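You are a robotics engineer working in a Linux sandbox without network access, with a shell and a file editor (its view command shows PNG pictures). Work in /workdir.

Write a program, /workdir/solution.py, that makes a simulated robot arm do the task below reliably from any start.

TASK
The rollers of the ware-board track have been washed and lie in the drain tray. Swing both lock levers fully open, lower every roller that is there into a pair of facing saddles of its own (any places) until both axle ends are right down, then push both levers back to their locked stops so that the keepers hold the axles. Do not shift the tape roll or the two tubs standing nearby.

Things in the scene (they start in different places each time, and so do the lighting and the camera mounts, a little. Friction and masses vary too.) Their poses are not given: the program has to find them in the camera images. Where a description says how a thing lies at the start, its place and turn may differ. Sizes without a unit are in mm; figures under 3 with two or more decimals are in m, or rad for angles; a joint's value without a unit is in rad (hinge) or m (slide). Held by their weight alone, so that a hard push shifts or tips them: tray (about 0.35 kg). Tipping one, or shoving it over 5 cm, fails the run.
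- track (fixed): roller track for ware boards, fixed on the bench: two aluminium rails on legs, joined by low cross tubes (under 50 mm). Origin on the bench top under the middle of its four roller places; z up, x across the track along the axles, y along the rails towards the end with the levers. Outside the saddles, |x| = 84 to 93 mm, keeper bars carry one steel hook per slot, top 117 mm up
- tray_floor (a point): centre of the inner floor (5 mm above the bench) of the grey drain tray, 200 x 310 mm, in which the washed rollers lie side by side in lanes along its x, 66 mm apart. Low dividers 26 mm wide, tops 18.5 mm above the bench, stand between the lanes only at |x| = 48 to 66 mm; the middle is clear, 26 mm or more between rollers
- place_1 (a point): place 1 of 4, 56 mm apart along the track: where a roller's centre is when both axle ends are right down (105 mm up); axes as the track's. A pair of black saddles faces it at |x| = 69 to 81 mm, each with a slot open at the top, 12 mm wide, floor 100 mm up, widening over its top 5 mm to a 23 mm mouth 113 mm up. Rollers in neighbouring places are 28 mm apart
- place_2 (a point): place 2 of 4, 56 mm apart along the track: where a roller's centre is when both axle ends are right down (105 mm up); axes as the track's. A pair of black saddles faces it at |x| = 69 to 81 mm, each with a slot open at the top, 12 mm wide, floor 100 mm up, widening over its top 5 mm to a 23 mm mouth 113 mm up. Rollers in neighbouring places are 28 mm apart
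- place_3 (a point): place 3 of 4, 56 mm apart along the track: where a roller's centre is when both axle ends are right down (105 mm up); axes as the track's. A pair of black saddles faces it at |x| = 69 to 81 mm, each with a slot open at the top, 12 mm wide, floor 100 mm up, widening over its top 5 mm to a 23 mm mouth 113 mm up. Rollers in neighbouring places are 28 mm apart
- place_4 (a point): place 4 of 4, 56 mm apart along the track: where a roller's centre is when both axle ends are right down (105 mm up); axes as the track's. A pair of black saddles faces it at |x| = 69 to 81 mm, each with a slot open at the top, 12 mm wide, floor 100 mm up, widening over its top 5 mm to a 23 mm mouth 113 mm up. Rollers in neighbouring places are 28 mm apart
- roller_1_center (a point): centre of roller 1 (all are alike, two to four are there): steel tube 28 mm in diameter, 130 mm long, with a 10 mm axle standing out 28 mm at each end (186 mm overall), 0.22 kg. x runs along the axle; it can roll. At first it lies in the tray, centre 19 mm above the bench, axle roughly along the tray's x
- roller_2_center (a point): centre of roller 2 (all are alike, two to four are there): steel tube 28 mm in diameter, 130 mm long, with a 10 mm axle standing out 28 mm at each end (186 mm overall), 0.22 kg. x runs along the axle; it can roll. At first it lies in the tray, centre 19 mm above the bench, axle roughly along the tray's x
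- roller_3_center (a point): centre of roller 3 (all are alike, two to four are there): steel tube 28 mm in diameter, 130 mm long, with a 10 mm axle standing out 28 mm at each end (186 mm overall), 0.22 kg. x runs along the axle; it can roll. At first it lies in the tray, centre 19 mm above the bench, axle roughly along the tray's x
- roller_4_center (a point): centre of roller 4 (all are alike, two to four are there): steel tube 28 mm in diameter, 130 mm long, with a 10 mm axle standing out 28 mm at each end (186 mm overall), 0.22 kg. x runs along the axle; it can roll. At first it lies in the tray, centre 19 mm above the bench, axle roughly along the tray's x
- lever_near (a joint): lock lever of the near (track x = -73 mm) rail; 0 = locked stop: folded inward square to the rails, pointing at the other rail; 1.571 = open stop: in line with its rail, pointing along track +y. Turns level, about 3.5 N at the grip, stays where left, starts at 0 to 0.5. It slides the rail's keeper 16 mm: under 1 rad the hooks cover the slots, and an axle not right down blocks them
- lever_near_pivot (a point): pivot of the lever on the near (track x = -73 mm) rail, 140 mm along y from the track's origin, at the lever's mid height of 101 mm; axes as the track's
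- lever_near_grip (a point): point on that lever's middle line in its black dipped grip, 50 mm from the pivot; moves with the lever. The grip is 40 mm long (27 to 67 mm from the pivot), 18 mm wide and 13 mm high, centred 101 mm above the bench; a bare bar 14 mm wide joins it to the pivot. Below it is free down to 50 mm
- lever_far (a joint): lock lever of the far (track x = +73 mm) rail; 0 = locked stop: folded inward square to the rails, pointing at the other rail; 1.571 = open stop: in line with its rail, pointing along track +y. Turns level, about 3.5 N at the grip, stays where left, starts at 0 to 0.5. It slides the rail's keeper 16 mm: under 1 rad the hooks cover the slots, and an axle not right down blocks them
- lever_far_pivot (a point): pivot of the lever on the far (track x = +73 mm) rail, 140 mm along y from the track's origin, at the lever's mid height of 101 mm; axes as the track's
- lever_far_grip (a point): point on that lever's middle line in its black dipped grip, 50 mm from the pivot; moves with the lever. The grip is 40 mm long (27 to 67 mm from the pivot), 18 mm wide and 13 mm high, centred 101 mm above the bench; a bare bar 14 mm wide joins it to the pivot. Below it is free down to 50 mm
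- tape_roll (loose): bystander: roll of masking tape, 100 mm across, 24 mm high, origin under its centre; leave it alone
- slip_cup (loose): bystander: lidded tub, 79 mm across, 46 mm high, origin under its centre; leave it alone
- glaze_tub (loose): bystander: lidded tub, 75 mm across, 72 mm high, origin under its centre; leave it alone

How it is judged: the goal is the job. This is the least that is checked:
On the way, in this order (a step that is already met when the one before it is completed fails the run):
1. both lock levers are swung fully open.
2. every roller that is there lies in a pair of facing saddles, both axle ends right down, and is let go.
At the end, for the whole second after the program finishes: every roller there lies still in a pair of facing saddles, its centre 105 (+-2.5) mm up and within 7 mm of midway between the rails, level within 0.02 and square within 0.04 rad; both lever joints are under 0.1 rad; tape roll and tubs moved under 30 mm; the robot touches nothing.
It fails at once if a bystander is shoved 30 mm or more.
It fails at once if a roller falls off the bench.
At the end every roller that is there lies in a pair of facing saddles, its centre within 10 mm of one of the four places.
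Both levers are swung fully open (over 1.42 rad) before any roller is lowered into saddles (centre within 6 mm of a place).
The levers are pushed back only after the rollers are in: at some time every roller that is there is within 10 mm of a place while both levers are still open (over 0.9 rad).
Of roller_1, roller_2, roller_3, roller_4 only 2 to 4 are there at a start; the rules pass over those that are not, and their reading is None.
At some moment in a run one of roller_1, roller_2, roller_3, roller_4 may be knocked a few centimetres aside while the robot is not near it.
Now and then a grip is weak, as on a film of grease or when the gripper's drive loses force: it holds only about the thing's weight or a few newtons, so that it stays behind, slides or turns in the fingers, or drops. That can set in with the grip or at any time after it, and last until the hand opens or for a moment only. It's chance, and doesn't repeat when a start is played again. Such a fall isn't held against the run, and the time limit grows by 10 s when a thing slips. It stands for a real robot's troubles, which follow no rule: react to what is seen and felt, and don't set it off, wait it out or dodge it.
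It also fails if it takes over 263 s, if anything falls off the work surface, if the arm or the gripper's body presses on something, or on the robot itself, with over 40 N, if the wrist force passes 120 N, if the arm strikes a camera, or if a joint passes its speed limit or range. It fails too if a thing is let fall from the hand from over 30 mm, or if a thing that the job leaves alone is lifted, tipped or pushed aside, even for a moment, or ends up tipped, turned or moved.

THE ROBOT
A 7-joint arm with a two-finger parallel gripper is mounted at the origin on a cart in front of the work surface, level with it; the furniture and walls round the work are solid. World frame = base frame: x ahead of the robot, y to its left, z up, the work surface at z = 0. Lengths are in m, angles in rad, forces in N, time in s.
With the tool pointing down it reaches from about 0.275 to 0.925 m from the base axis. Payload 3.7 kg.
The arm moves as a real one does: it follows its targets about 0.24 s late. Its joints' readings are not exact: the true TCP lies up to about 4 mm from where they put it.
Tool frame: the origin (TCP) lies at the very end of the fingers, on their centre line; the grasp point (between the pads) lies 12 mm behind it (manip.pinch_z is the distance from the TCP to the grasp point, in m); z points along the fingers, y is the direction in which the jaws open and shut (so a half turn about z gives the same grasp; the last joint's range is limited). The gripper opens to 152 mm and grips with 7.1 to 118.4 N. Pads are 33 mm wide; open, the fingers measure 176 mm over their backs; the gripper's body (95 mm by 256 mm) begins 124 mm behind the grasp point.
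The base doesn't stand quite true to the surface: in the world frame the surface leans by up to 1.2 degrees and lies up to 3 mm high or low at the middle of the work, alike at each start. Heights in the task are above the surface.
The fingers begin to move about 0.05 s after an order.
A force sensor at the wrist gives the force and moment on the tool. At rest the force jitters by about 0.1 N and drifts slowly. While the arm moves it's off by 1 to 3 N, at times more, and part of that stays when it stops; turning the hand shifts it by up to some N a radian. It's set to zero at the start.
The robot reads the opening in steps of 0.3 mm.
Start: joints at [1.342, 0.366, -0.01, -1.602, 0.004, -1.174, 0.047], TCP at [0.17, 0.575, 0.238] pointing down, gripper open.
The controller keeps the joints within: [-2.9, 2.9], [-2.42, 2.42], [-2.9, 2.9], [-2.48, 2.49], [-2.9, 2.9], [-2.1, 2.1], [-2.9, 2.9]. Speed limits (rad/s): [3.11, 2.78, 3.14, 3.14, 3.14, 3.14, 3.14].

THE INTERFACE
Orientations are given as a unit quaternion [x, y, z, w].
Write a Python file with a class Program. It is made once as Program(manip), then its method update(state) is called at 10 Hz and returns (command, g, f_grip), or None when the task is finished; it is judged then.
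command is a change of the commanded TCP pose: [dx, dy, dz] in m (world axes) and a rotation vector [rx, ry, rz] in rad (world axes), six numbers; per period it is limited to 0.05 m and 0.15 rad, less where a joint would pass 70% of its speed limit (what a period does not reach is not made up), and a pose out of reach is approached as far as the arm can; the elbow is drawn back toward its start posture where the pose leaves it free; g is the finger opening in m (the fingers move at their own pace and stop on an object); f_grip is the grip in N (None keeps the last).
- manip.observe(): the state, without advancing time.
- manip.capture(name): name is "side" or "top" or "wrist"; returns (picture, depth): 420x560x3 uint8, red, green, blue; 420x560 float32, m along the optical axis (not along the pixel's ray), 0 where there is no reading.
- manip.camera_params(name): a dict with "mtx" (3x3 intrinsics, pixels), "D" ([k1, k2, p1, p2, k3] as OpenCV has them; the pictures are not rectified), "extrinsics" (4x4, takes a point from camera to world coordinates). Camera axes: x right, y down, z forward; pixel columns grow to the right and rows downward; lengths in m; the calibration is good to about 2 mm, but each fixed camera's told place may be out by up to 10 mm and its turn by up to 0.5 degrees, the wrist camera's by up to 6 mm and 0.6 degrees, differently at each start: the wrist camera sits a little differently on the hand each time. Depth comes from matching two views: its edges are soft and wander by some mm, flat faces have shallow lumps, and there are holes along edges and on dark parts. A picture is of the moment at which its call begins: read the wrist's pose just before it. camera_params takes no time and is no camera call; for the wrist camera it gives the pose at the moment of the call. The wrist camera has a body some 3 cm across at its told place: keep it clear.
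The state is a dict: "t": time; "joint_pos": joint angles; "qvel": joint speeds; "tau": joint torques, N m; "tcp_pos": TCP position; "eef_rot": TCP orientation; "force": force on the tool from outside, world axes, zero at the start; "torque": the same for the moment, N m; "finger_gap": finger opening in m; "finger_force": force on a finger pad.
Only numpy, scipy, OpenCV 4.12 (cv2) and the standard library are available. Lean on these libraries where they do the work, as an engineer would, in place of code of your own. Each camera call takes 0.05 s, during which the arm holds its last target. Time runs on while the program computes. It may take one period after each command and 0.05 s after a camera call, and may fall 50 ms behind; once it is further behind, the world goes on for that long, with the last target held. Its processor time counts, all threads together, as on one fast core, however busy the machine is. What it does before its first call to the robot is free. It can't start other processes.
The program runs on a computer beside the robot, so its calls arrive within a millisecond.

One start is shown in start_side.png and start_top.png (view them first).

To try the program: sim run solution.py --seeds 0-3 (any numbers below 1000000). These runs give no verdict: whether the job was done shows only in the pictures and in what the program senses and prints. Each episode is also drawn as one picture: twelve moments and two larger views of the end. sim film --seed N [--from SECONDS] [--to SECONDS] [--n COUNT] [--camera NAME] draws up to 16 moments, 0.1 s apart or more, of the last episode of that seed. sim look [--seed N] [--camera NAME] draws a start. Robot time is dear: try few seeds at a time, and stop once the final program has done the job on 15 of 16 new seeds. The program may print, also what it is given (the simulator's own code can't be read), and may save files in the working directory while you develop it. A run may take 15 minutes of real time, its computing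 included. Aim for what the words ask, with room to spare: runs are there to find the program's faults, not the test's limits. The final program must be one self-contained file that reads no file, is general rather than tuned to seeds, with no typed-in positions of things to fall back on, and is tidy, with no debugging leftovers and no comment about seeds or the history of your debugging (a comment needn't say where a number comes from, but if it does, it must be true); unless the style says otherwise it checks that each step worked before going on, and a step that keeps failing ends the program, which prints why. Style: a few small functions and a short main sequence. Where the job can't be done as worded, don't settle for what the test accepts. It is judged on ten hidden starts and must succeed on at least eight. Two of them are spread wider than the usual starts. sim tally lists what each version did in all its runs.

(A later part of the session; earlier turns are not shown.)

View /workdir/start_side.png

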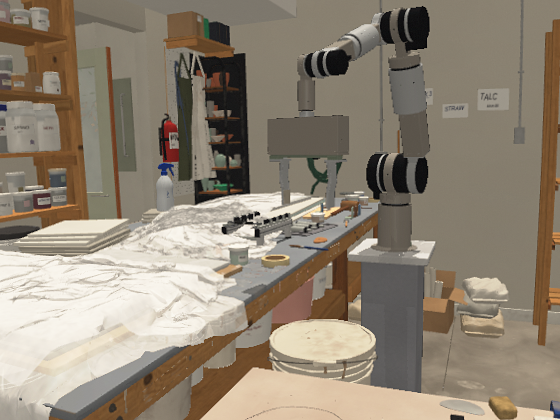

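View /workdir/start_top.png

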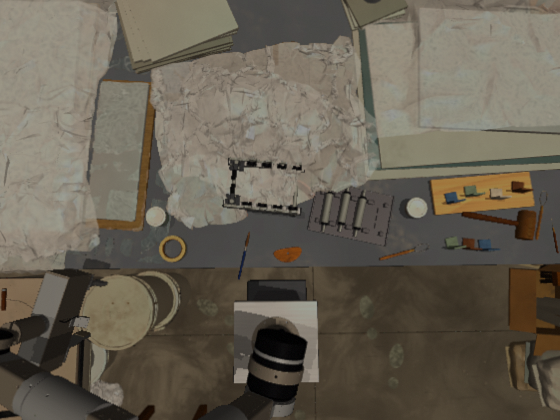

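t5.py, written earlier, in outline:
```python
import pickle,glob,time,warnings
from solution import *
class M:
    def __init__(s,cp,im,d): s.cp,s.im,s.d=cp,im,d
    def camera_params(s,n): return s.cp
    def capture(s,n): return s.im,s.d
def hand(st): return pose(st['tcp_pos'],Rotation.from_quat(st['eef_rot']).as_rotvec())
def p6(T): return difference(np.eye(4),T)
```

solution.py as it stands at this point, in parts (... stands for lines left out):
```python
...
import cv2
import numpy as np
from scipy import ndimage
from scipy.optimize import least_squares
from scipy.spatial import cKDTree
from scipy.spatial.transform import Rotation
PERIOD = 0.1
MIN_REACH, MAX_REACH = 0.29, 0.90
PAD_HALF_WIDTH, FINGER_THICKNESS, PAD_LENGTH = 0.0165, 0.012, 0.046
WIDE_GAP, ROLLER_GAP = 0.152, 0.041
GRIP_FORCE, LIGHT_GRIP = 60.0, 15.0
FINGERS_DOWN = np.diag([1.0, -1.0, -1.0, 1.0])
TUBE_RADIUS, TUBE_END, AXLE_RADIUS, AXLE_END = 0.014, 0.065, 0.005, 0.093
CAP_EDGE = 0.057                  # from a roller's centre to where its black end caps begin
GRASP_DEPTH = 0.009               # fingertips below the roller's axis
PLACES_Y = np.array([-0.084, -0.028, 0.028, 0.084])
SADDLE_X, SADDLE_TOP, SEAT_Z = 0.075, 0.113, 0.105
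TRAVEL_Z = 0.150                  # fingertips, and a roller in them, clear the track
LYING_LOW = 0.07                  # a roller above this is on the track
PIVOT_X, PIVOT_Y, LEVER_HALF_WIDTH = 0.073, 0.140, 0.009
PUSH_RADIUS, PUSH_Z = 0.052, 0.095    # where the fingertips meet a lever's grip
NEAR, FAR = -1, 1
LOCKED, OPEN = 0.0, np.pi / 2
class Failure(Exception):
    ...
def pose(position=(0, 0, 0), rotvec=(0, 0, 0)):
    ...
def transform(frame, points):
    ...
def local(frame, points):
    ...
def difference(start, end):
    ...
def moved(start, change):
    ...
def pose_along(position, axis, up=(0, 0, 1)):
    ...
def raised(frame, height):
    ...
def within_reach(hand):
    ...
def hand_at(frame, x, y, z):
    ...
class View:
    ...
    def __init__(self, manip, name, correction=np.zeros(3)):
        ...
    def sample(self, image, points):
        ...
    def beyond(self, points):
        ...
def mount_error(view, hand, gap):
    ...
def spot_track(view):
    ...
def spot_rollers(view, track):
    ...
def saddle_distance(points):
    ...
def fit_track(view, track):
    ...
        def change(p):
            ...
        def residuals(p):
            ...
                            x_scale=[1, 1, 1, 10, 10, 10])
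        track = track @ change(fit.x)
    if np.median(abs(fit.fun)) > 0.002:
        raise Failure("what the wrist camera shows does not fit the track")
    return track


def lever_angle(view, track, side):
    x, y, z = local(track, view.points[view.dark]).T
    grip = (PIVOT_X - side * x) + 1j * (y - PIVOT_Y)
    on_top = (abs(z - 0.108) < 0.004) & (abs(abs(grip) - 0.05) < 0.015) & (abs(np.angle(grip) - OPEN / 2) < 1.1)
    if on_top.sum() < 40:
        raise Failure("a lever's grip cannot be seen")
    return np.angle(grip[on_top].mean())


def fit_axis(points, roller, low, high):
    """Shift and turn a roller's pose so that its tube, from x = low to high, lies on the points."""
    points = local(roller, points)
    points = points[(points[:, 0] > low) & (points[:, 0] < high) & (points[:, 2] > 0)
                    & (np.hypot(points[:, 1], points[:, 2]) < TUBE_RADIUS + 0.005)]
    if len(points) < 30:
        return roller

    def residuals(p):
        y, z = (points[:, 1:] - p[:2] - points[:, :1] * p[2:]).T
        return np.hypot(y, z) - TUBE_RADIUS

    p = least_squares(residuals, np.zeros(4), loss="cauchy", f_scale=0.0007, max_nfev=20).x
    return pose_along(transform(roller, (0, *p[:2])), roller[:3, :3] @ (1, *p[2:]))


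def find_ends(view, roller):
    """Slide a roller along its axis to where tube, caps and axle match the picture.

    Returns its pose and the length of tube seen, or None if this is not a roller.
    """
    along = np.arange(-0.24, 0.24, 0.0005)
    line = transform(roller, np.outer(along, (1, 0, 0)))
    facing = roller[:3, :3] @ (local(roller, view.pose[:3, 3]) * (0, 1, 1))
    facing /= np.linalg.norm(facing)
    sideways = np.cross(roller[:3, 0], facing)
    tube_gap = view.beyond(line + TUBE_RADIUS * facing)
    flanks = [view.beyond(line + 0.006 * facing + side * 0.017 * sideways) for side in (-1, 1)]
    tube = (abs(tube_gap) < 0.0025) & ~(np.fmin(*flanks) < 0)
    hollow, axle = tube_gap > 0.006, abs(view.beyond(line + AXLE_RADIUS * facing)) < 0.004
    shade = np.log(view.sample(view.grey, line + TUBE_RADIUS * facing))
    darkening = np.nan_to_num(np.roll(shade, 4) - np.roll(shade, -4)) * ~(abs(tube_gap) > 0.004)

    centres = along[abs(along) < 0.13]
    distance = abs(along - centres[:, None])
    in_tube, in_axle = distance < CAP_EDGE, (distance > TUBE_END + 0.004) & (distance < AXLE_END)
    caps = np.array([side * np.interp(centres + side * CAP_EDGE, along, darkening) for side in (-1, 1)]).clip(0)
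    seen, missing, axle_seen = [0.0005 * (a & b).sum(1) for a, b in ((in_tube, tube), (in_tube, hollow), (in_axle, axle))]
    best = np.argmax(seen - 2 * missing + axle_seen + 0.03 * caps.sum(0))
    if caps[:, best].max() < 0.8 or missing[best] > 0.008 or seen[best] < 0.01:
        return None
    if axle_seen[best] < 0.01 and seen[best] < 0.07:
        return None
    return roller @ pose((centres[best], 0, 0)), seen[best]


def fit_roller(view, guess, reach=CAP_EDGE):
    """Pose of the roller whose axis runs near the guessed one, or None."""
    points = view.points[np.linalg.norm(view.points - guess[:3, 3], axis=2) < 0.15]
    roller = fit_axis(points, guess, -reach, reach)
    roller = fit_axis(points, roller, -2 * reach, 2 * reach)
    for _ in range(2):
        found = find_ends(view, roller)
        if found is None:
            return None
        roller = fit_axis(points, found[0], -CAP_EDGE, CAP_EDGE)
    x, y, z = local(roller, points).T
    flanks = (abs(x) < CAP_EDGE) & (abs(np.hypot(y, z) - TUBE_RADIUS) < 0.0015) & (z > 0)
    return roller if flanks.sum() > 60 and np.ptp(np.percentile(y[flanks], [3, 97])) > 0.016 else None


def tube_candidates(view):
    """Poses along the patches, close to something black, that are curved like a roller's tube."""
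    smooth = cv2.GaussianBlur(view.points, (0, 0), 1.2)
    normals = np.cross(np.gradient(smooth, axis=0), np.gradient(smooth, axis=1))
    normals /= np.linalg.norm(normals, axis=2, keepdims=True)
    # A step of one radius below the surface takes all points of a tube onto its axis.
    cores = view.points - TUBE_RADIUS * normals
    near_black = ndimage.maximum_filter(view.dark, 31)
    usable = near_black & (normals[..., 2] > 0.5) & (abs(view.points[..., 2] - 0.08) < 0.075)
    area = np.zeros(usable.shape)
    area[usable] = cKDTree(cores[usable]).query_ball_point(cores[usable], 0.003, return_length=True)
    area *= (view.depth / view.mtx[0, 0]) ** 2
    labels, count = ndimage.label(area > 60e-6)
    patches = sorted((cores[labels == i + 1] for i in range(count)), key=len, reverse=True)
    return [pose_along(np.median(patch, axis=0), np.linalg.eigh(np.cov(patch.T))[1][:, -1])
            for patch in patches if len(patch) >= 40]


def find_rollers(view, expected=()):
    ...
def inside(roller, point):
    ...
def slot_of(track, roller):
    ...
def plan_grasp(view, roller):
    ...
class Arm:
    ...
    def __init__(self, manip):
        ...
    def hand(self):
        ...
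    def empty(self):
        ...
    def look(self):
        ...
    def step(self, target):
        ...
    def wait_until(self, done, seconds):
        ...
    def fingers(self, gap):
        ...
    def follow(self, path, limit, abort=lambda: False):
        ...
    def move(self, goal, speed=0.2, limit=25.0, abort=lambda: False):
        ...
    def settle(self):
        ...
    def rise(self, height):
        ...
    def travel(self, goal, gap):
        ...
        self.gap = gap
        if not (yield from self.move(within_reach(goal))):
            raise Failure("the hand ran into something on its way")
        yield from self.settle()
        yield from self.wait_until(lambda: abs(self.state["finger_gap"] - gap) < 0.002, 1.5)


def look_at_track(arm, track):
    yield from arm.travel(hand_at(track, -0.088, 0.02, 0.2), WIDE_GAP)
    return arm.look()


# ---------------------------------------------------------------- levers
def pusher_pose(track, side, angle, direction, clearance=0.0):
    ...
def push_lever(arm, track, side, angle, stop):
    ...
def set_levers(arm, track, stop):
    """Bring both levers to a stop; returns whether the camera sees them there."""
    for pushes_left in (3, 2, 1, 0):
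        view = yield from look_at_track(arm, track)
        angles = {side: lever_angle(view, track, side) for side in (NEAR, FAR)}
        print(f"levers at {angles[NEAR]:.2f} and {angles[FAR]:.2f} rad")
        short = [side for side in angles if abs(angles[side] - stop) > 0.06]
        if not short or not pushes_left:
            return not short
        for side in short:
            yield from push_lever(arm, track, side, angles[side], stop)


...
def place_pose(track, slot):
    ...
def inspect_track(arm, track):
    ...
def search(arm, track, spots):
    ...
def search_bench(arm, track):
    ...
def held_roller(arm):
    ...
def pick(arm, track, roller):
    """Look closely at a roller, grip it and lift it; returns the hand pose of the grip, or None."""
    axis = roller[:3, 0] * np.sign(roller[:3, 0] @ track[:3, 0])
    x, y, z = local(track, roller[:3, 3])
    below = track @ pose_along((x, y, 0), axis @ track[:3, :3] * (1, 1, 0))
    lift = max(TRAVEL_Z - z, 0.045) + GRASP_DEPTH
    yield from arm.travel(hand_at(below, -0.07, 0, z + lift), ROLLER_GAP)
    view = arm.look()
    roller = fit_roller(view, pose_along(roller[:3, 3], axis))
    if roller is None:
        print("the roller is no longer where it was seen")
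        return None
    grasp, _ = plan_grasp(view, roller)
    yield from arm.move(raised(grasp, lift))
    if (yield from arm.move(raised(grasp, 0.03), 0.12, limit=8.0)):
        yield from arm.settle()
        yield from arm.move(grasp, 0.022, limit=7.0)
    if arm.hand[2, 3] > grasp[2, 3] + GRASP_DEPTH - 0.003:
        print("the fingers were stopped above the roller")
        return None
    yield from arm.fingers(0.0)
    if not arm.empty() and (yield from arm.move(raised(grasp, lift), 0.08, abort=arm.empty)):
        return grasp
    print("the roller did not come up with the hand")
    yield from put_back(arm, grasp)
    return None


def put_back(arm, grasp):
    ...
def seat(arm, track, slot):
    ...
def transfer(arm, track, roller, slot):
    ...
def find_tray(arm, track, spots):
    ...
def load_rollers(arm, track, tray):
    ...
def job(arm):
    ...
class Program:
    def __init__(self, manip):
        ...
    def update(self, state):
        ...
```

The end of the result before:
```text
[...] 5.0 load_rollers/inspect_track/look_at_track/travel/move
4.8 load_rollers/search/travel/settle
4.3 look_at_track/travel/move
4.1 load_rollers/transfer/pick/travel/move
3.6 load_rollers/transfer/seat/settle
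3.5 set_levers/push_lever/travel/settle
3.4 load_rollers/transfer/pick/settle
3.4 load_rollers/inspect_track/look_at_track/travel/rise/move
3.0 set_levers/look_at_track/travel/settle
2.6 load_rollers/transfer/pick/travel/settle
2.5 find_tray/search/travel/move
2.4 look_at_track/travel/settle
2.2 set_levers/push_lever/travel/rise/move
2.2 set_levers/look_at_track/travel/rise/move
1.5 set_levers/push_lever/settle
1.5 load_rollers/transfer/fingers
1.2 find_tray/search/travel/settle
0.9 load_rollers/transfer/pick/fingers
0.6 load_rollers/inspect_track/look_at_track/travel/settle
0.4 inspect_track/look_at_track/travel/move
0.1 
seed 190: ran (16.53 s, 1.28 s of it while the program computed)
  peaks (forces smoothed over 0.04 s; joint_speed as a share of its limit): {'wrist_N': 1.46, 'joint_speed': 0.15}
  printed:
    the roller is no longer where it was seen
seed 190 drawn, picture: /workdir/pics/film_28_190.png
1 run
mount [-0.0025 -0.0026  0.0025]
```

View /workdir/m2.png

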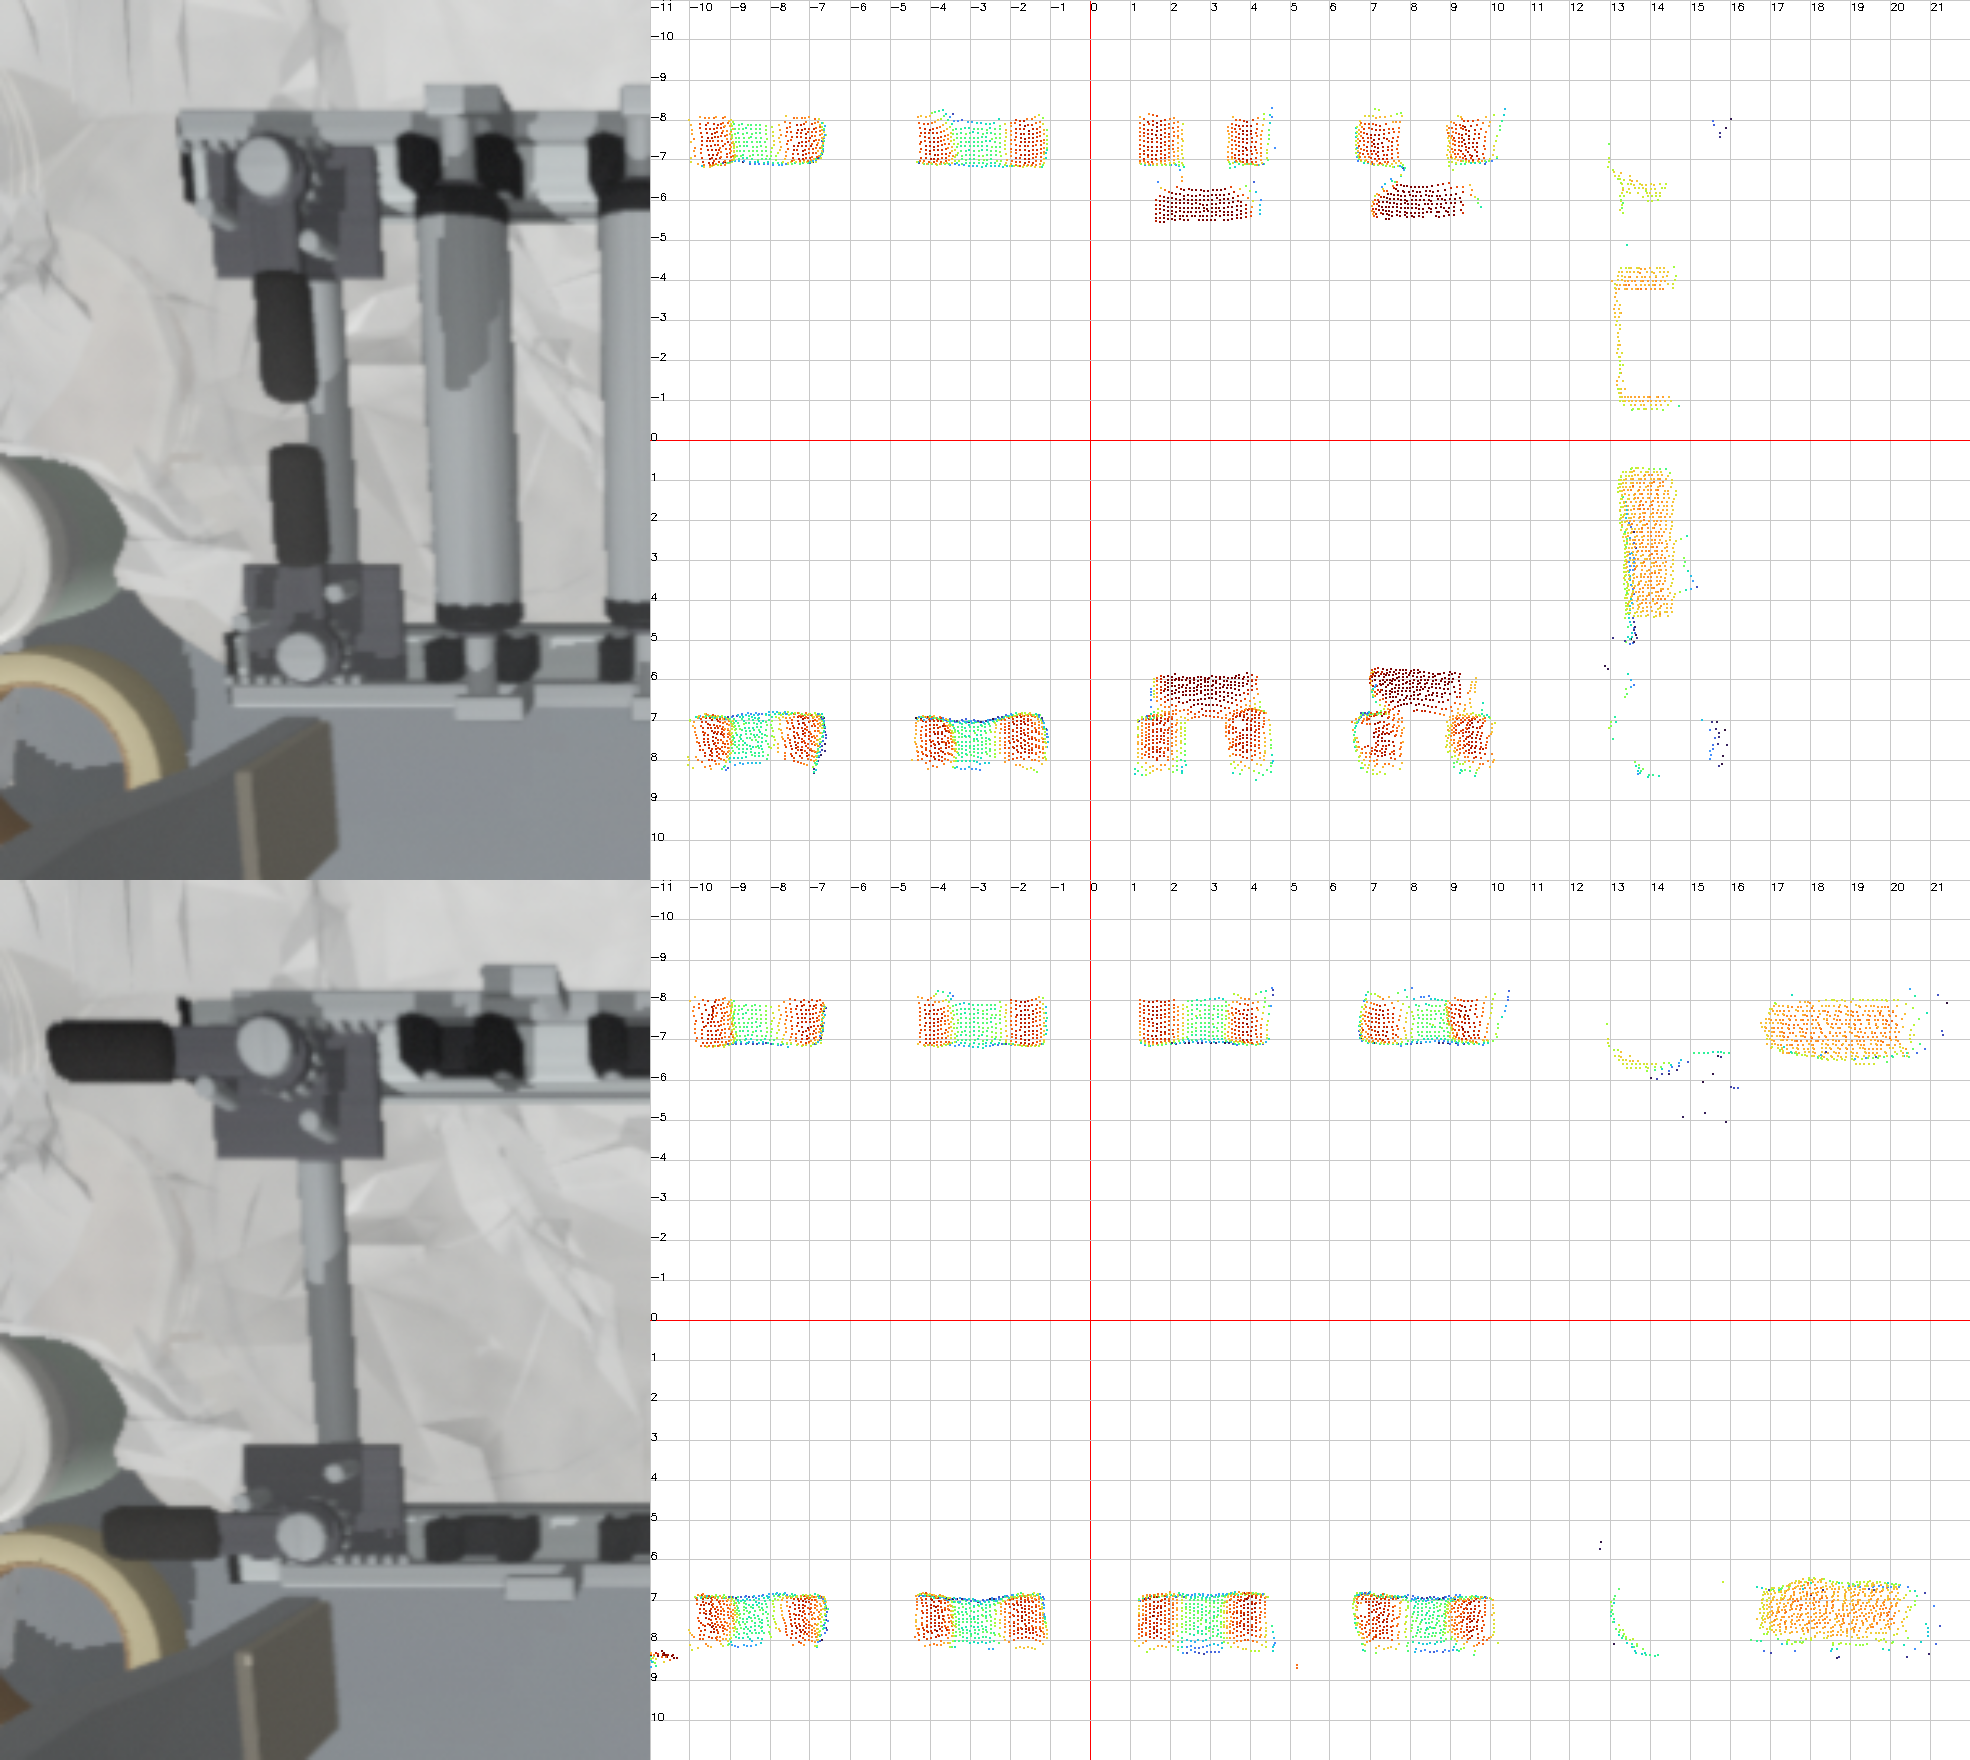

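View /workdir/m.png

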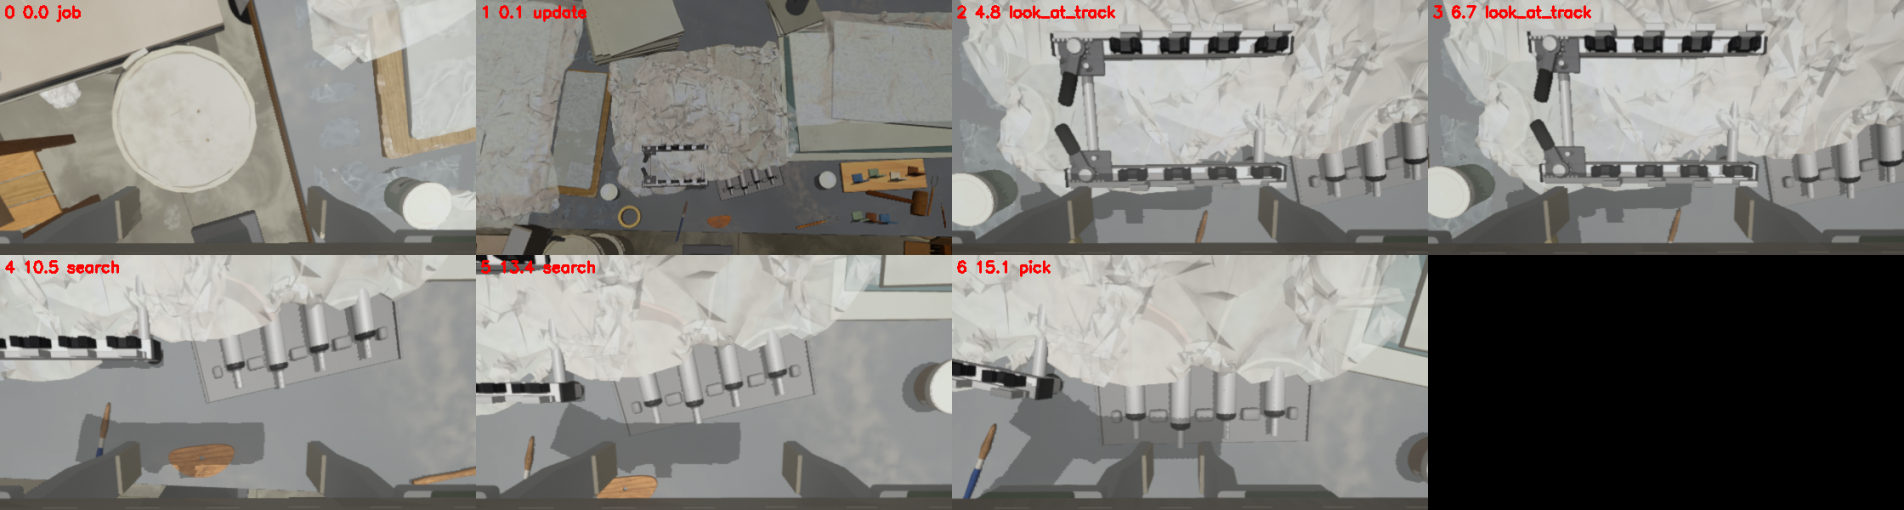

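```bash
cd /workdir; python3 - <<'E'
s=open('solution.py').read()
a=s.index("def lever_angle"); b=s.index("def tube_candidates")
s=s[:a]+'''def lever_angle(view, track, side):
    """A lever's angle, from the black points at the height of its grip's top."""
    x, y, z = local(track, view.points[view.grey < 0.45 * np.percentile(view.grey, 95)]).T
    grip = (PIVOT_X - side * x) + 1j * (y - PIVOT_Y)
    in_sweep = (abs(abs(grip) - 0.05) < 0.015) & (abs(np.angle(grip) - OPEN / 2) < 1.1)
    on_top = in_sweep & (abs(z - 0.1085) < 0.004)
    if on_top.sum() < 40:
        raise Failure("a lever's grip cannot be seen")
    return np.angle(grip[on_top].mean())


def fit_axis(points, roller, stations):
    """Shift and turn a roller's pose so that it lies on the points at the given places along it."""
    x, y, z = local(roller, points).T
    radius = np.where(abs(x) < TUBE_END, TUBE_RADIUS, AXLE_RADIUS)
    use = np.isin(np.round(x * 1000), np.round(stations * 1000)) & (z > 0) & (np.hypot(y, z) < radius + 0.004)
    if use.sum() < 30:
        return roller
    x, y, z, radius = x[use], y[use], z[use], radius[use]
    p = least_squares(lambda p: np.hypot(y - p[0] - p[2] * x, z - p[1] - p[3] * x) - radius, np.zeros(4),
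                      loss="cauchy", f_scale=0.0007, x_scale=[1, 1, 20, 20], max_nfev=20).x
    return pose_along(transform(roller, (0, *p[:2])), roller[:3, :3] @ (1, *p[2:]))


def find_ends(view, roller):
    """Slide a roller along its axis to where tube, black caps and axle match the picture.

    Returns its pose, the places along it where it shows, and whether that makes it a roller.
    """
    step = 0.0005
    along = np.arange(-0.24, 0.24, step)
    line = transform(roller, np.outer(along, (1, 0, 0)))
    facing = roller[:3, :3] @ (local(roller, view.pose[:3, 3]) * (0, 1, 1))
    facing /= np.linalg.norm(facing)
    sideways = np.cross(roller[:3, 0], facing)
    gap = view.beyond(line + TUBE_RADIUS * facing)
    flanks = [view.beyond(line + 0.006 * facing + side * 0.017 * sideways) for side in (-1, 1)]
    shade = np.log(view.sample(view.grey, line + TUBE_RADIUS * facing))
    darkening = np.nan_to_num(np.roll(shade, 4) - np.roll(shade, -4)) * ~(abs(gap) > 0.004)

    centres = along[abs(along) < 0.13]
    distance = abs(along - centres[:, None])
    tube = (distance < CAP_EDGE) & (abs(gap) < 0.0025) & ~(np.fmin(*flanks) < 0)
    hollow = (distance < CAP_EDGE) & (gap > 0.006)
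    axle = ((distance > TUBE_END + 0.004) & (distance < AXLE_END - 0.002)
            & (abs(view.beyond(line + AXLE_RADIUS * facing)) < 0.004))
    caps = np.array([side * np.interp(centres + side * CAP_EDGE, along, darkening) for side in (-1, 1)]).clip(0)
    tube_length, hollow_length, axle_length = [step * part.sum(1) for part in (tube, hollow, axle)]
    best = np.argmax(tube_length - 2 * hollow_length + axle_length + 0.03 * caps.sum(0))
    enough = tube_length[best] > (0.008 if axle_length[best] > 0.01 else 0.07)
    is_roller = enough and caps[:, best].max() > 0.8 and hollow_length[best] < 0.008
    return roller @ pose((centres[best], 0, 0)), along[tube[best] | axle[best]] - centres[best], is_roller


def fit_roller(view, guess, reach):
    """Pose of the roller whose tube runs through the guess, `reach` to either side; or None."""
    points = view.points[np.linalg.norm(view.points - guess[:3, 3], axis=2) < 0.17]
    roller = fit_axis(points, guess, np.arange(-reach, reach, 0.0005))
    for _ in range(2):
        roller, stations, _ = find_ends(view, roller)
        roller = fit_axis(points, roller, stations)
    roller, stations, is_roller = find_ends(view, roller)
    return roller if is_roller else None


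'''+s[b:]
s=s.replace("abs(angles[side] - stop) > 0.06]","abs(angles[side] - OPEN + stop) < OPEN - 0.06]")
s=s.replace('''    roller = fit_roller(view, pose_along(roller[:3, 3], axis))
    if roller is None:
        print("the roller is no longer where it was seen")
        return None
    grasp, _ = plan_grasp(view, roller)
''','''    found = [seen for seen in find_rollers(view) if inside(roller, seen[:3, 3])]
    if not found:
        print("the roller is no longer where it was seen")
        return None
    grasp, _ = plan_grasp(view, pose_along(found[0][:3, 3], found[0][:3, 0] * np.sign(found[0][:3, 0] @ axis)))
''')
open('solution.py','w').write(s)
E
cat > reg.py <<'E'
import sys
from t5 import *
import solution
I=[]
for tag in sys.argv[1:]:
    caps,log,e,V=load(tag)
    tr=spot_track(V(1)); tr=fit_track(V(2),tr); tr=fit_track(V(3),tr)
    for i,c in enumerate(caps):
        if i<2 or c[0]!='wrist': continue
        v=V(i); t=time.time()
        ex=[place_pose(tr,k) for k in range(4)] if c[5]=='look_at_track' else [hand(c[1])@pose((0,0,-.009))@FINGERS_DOWN] if 'h' == c[5][0] or 'hand' in c[5] else []
        rs=find_rollers(v,ex)
        print(tag,i,c[5],f'{time.time()-t:.2f}',[round(float(lever_angle(v,tr,s)),2) for s in (-1,1)] if c[5]=='look_at_track' else '',[(slot_of(tr,r),*(local(tr,r[:3,3])*1000).round().astype(int).tolist(),*((r[:3,0]@tr[:3,:3])[1:]*np.sign(r[0,0])).round(2).tolist()) for r in sorted(rs,key=lambda r:r[1,3])])
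E
python3 reg.py 190 151 0 31 8
```

```text
190 2 look_at_track 0.27 [0.4, 0.27] [(None, -14, -328, 19, 0.22, 0.01), (None, -40, -269, 18, 0.19, 0.01), (None, -39, -204, 19, 0.2, 0.01)]
190 3 look_at_track 0.30 [0.4, 0.26] [(None, -14, -328, 18, 0.2, 0.0), (None, -90, -274, 2, -0.99, -0.07), (None, -40, -269, 18, 0.21, 0.0), (None, -39, -204, 18, 0.21, -0.0)]
190 4 search 0.15  [(None, 4, -394, 21, 0.25, 0.0), (None, -15, -331, 21, 0.2, 0.01), (None, -40, -272, 21, 0.2, -0.0)]
190 5 search 0.14  [(None, 2, -394, 21, 0.28, 0.01), (None, -40, -273, 20, 0.2, 0.0), (None, -40, -208, 21, 0.22, 0.02)]
190 6 pick 0.12  [(None, 2, -395, 19, 0.24, -0.01), (None, -14, -332, 20, 0.2, -0.0), (None, -40, -207, 20, 0.22, 0.01)]
151 2 look_at_track 0.17 [0.3, 0.03] []
151 3 look_at_track 0.16 [0.29, 0.03] []
151 4 search 0.03  []
151 5 search 0.10  [(None, -102, -553, 21, -0.07, -0.0), (None, -93, -488, 20, -0.07, -0.0)]
151 6 look_at_track 0.18 [0.3, 0.03] []
151 7 look_at_track 0.17 [1.56, 1.55] []
151 8 look_at_track 0.15 [1.55, 1.55] []
151 9 search 0.13  [(None, -52, -556, 21, -0.06, -0.0), (None, -93, -488, 20, -0.07, -0.0)]
151 10 pick 0.06  [(None, -51, -556, 20, -0.07, -0.0), (None, -92, -488, 20, -0.07, -0.0)]
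151 11 held_roller 0.05  [(None, -51, -555, 20, -0.06, -0.0), (None, -92, -485, 157, -0.06, -0.0)]
151 12 held_roller 0.07  [(None, 1, 85, 160, 0.01, -0.0)]
151 13 held_roller 0.09  [(3, 1, 84, 104, 0.0, -0.0)]
151 14 look_at_track 0.15 [1.55, 1.54] [(3, 1, 84, 105, 0.01, -0.0)]
151 15 search 0.06  [(None, -51, -556, 21, -0.06, -0.01)]
151 16 pick 0.08  [(None, -51, -556, 20, -0.06, -0.0)]
151 17 held_roller 0.06  [(None, -50, -552, 157, -0.06, -0.0)]
151 18 held_roller 0.10  [(None, 1, 29, 160, 0.0, 0.0), (3, 2, 84, 104, 0.0, -0.0)]
151 19 held_roller 0.12  [(2, 2, 28, 104, 0.0, -0.0), (3, 1, 84, 104, 0.01, -0.0)]
151 20 look_at_track 0.17 [1.55, 1.54] [(2, 2, 29, 105, -0.0, -0.0), (3, 2, 84, 105, 0.01, -0.0)]
151 21 search 0.04  []
151 22 look_at_track 0.20 [1.56, 1.54] [(2, 2, 29, 105, -0.0, -0.0), (3, 2, 84, 105, 0.01, -0.0)]
151 23 look_at_track 0.23 [-0.04, -0.03] [(2, 2, 29, 105, -0.0, -0.0), (3, 2, 84, 105, 0.0, -0.0)]
151 24 look_at_track 0.18 [-0.04, -0.02] [(2, 2, 29, 105, 0.0, -0.0), (3, 2, 84, 105, 0.01, -0.0)]
151 25 look_at_track 0.21 [-0.04, -0.02] [(2, 2, 29, 105, -0.0, -0.0), (3, 1, 84, 105, 0.0, -0.0)]
151 26 look_at_track 0.24 [-0.04, -0.02] [(2, 2, 29, 105, -0.0, -0.0), (3, 2, 84, 105, 0.0, -0.0)]
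151 27 look_at_track 0.24 [0.08, 1.54] [(2, 2, 29, 105, 0.0, -0.0), (3, 1, 83, 105, 0.0, -0.0)]
151 28 look_at_track 0.21 [1.56, 1.54] [(2, 2, 29, 105, -0.0, -0.0), (3, 1, 83, 105, -0.0, -0.0)]
151 29 look_at_track 0.17 [1.56, 1.54] [(2, 2, 29, 105, 0.0, -0.0), (3, 1, 83, 105, 0.0, -0.0)]
151 30 search 0.04  []
151 31 look_at_track 0.17 [1.56, 1.54] [(2, 2, 29, 105, 0.0, -0.0), (3, 1, 83, 105, -0.0, -0.0)]
151 32 look_at_track 0.18 [-0.04, -0.02] [(2, 2, 29, 105, -0.0, -0.0), (3, 1, 83, 105, 0.0, -0.0)]
151 33 look_at_track 0.18 [-0.04, -0.03] [(2, 2, 29, 105, 0.0, -0.0), (3, 1, 83, 105, -0.0, -0.0)]
151 34 look_at_track 0.23 [-0.04, -0.02] [(2, 2, 29, 105, 0.0, -0.0), (3, 1, 83, 105, 0.0, -0.0)]
0 2 look_at_track 0.24 [0.49, 0.48] [(None, -4, -275, 19, 0.45, -0.01), (None, -51, -228, 19, 0.47, 0.0)]
0 3 look_at_track 0.25 [0.48, 0.47] [(None, -4, -275, 19, 0.46, -0.0), (None, -51, -228, 19, 0.49, -0.0)]
0 4 look_at_track 0.36 [0.48, 0.49] [(None, -4, -274, 19, 0.46, -0.0), (None, -51, -227, 19, 0.48, 0.0)]
0 5 look_at_track 0.25 [1.57, 1.56] [(None, -4, -275, 19, 0.46, 0.0), (None, -51, -228, 19, 0.47, 0.0)]
0 6 look_at_spot 0.09  [(None, 50, -395, 22, 0.44, -0.0), (None, -4, -276, 22, 0.47, -0.0), (None, -51, -229, 22, 0.46, -0.0)]
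0 7 look_at_spot 0.11  [(None, 49, -397, 22, 0.43, -0.01), (None, -4, -277, 22, 0.45, -0.0), (None, -52, -230, 22, 0.47, 0.0)]
0 8 pick 0.13  [(None, 49, -396, 22, 0.44, -0.0), (None, -6, -278, 22, 0.46, -0.0), (None, -52, -231, 22, 0.46, -0.01)]
0 9 roller_in_hand 0.16  [(None, 48, -396, 21, 0.43, -0.01), (None, -51, -228, 162, 0.46, -0.01)]
0 10 roller_in_hand 0.14  [(None, -1, 88, 159, -0.0, -0.0)]
0 11 roller_in_hand 0.11  [(3, 1, 84, 104, -0.01, -0.0)]
0 12 look_at_track 0.24 [1.56, 1.55] [(None, -4, -275, 19, 0.44, -0.0), (3, 2, 84, 105, -0.01, -0.0)]
0 13 look_at_spot 0.07  [(None, 11, -412, 22, 0.45, -0.0), (None, -4, -277, 22, 0.46, -0.0)]
0 14 pick 0.07  [(None, 10, -413, 23, 0.46, -0.01), (None, -7, -278, 22, 0.47, -0.01)]
0 15 roller_in_hand 0.19  [(None, 9, -409, 163, 0.46, -0.01), (None, -8, -277, 22, 0.44, -0.0)]
0 16 roller_in_hand 0.18  [(None, -6, -275, 18, 0.44, -0.0), (None, 0, 31, 159, -0.01, 0.0), (3, 1, 83, 105, -0.01, -0.0)]
0 17 roller_in_hand 0.16  [(2, 0, 27, 104, -0.01, 0.0), (3, 0, 83, 105, -0.0, 0.0)]
0 18 look_at_track 0.30 [1.56, 1.56] [(None, -6, -274, 19, 0.44, 0.0), (2, 2, 29, 105, -0.01, -0.0), (3, 1, 84, 105, -0.01, -0.0)]
0 19 look_at_spot 0.07  [(None, -5, -276, 22, 0.43, -0.0)]
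0 20 pick 0.07  [(None, -7, -276, 22, 0.44, -0.01)]
0 21 roller_in_hand 0.13  [(None, -7, -273, 162, 0.44, -0.01)]
0 22 roller_in_hand 0.23  [(None, 1, -25, 158, -0.0, -0.0), (2, 2, 28, 105, -0.0, -0.0), (3, 1, 83, 105, -0.0, -0.0)]
0 23 roller_in_hand 0.17  [(1, 0, -29, 105, 0.0, 0.0), (2, 1, 27, 105, -0.0, 0.0), (3, 1, 84, 105, -0.01, -0.0)]
0 24 look_at_track 0.26 [1.56, 1.56] [(1, 0, -27, 105, 0.0, -0.0), (2, 2, 29, 105, -0.01, -0.0), (3, 1, 84, 105, -0.01, -0.0)]
0 25 look_at_spot 0.05  []
0 26 look_at_track 0.21 [1.56, 1.57] [(1, 1, -27, 105, 0.0, -0.0), (2, 2, 29, 105, -0.01, -0.0), (3, 0, 84, 105, -0.0, -0.0)]
0 27 look_at_track 0.26 [-0.02, -0.01] [(1, 1, -27, 105, 0.0, -0.0), (2, 2, 29, 105, -0.01, -0.0), (3, 2, 84, 105, -0.0, -0.0)]
31 2 look_at_track 0.20 [0.04, 0.33] [(None, -153, -344, 19, 0.18, 0.0), (None, -176, -281, 19, 0.21, -0.01)]
31 3 look_at_track 0.33 [0.03, 0.33] [(None, -153, -344, 19, 0.18, 0.0), (None, -176, -280, 19, 0.19, -0.01)]
31 4 search 0.22  [(None, -134, -412, 17, 0.22, -0.0), (None, -153, -349, 17, 0.15, -0.0), (None, -175, -286, 17, 0.21, -0.0)]
31 5 look_at_track 0.30 [0.03, 0.33] [(None, -153, -344, 19, 0.18, 0.01), (None, -176, -280, 19, 0.2, -0.0)]
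31 6 look_at_track 0.32 [1.55, 1.55] [(None, -153, -344, 19, 0.17, 0.0), (None, -140, -279, 19, 0.18, 0.0)]
31 7 look_at_track 0.35 [1.55, 1.55] [(None, -154, -344, 19, 0.17, 0.0)]
31 8 search 0.22  [(None, -134, -412, 17, 0.22, -0.01), (None, -153, -350, 17, 0.16, 0.0), (None, -139, -284, 16, 0.17, -0.0)]
31 9 pick 0.29  [(None, -133, -412, 16, 0.21, -0.0), (None, -153, -349, 16, 0.16, -0.0), (None, -139, -283, 15, 0.19, 0.0)]
31 10 held_roller 0.19  [(None, -136, -410, 156, 0.2, -0.0), (None, -152, -348, 16, 0.16, -0.0), (None, -138, -282, 15, 0.18, 0.0)]
31 11 held_roller 0.11  [(None, 0, 85, 160, -0.0, 0.0)]
31 12 held_roller 0.11  [(3, 0, 85, 105, -0.01, -0.0)]
31 13 look_at_track 0.29 [1.55, 1.54] [(None, -153, -344, 19, 0.18, 0.0), (None, -140, -279, 19, 0.18, -0.0), (3, 2, 84, 105, 0.0, 0.0)]
31 14 search 0.17  [(None, -153, -350, 17, 0.15, 0.0), (None, -139, -284, 17, 0.18, -0.0)]
31 15 pick 0.10  [(None, -153, -349, 16, 0.16, -0.0), (None, -139, -283, 16, 0.18, -0.0)]
31 16 held_roller 0.14  [(None, -154, -347, 157, 0.15, 0.0), (None, -138, -282, 16, 0.19, 0.0)]
31 17 held_roller 0.17  [(None, 0, 28, 160, 0.01, 0.0), (3, 1, 85, 104, -0.0, 0.01)]
31 18 held_roller 0.16  [(2, 0, 29, 104, -0.01, 0.0), (3, 2, 85, 104, 0.0, 0.0)]
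31 19 look_at_track 0.32 [1.55, 1.55] [(None, -140, -279, 19, 0.18, -0.0), (2, 2, 27, 105, -0.0, 0.0), (3, 2, 84, 105, -0.0, 0.0)]
31 20 search 0.17  [(None, -139, -284, 16, 0.18, -0.0)]
31 21 pick 0.07  [(None, -139, -283, 17, 0.18, -0.0)]
31 22 held_roller 0.05  [(None, -139, -281, 158, 0.16, 0.0)]
31 23 held_roller 0.17  [(None, 1, -27, 160, -0.01, 0.0), (2, 1, 28, 104, -0.01, 0.0), (3, 2, 84, 104, 0.0, 0.0)]
31 24 held_roller 0.23  [(1, 1, -27, 103, -0.01, 0.01), (2, 1, 28, 104, -0.0, -0.0), (3, 1, 85, 104, 0.0, 0.0)]
31 25 look_at_track 0.25 [1.55, 1.55] [(1, 2, -29, 105, 0.0, 0.0), (2, 2, 27, 105, -0.0, 0.0), (3, 2, 84, 105, -0.0, 0.0)]
31 26 search 0.06  []
31 27 look_at_track 0.38 [1.55, 1.55] [(1, 2, -28, 105, 0.0, 0.0), (2, 2, 27, 105, -0.0, 0.0), (3, 2, 84, 105, -0.0, 0.0)]
31 28 look_at_track 0.29 [-0.04, -0.02] [(1, 1, -29, 105, 0.0, 0.0), (2, 2, 27, 105, -0.0, 0.0), (3, 2, 84, 105, -0.0, 0.0)]
31 29 look_at_track 0.33 [-0.04, -0.02] [(1, 2, -29, 105, 0.0, 0.0), (2, 2, 27, 105, -0.0, 0.0), (3, 2, 84, 105, -0.0, 0.0)]
8 2 look_at_track 0.32 [0.17, 0.17] [(None, -6, -295, 19, -0.25, 0.01)]
8 3 look_at_track 0.34 [0.16, 0.17] [(None, -6, -295, 19, -0.25, 0.0)]
8 4 search 0.06  []
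8 5 search 0.12  [(None, -70, -456, 18, -1.0, 0.0), (None, -6, -300, 17, -0.25, 0.0)]
8 6 look_at_track 0.28 [0.16, 0.17] [(None, -4, -284, 19, -0.23, 0.01)]
8 7 look_at_track 0.28 [1.54, 1.54] [(None, -4, -284, 19, -0.23, 0.0)]
8 8 look_at_track 0.25 [1.55, 1.55] [(None, -4, -284, 19, -0.23, 0.0)]
8 9 search 0.09  [(None, -70, -454, 17, -1.0, 0.01), (None, -4, -290, 17, -0.23, 0.0)]
8 10 pick 0.11  [(None, -70, -452, 18, -1.0, 0.0), (None, -4, -288, 17, -0.24, -0.0)]
8 11 held_roller 0.10  [(None, -70, -451, 17, -1.0, 0.0), (None, -4, -286, 158, -0.23, -0.0)]
8 12 held_roller 0.18  [(None, 0, 85, 160, 0.0, 0.01)]
8 13 held_roller 0.13  [(3, 0, 84, 104, 0.0, 0.0)]
8 14 look_at_track 0.31 [1.55, 1.54] [(3, 2, 83, 105, -0.01, -0.0)]
8 15 search 0.14  [(None, -70, -454, 17, -1.0, 0.01)]
8 16 pick 0.04  [(None, -68, -453, 16, -1.0, 0.0)]
8 17 held_roller 0.04  [(None, -68, -450, 156, -1.0, 0.0)]
8 18 held_roller 0.22  [(None, 0, 29, 160, 0.0, 0.0), (3, 2, 84, 104, -0.01, 0.0)]
8 19 held_roller 0.17  [(2, 1, 29, 104, -0.0, 0.0), (3, 3, 84, 104, -0.01, -0.0)]
8 20 look_at_track 0.26 [1.56, 1.55] [(2, 0, 27, 105, -0.0, -0.0), (3, 2, 83, 105, -0.01, 0.0)]
8 21 search 0.09  []
8 22 look_at_track 0.24 [1.55, 1.55] [(2, 0, 27, 105, -0.01, -0.0), (3, 2, 83, 105, -0.0, 0.0)]
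8 23 look_at_track 0.27 [-0.04, -0.02] [(2, 0, 27, 105, -0.01, -0.0), (3, 2, 83, 105, -0.0, 0.0)]
8 24 look_at_track 0.27 [-0.03, -0.02] [(2, 0, 27, 105, -0.01, -0.0), (3, 2, 83, 105, -0.01, -0.0)]
```

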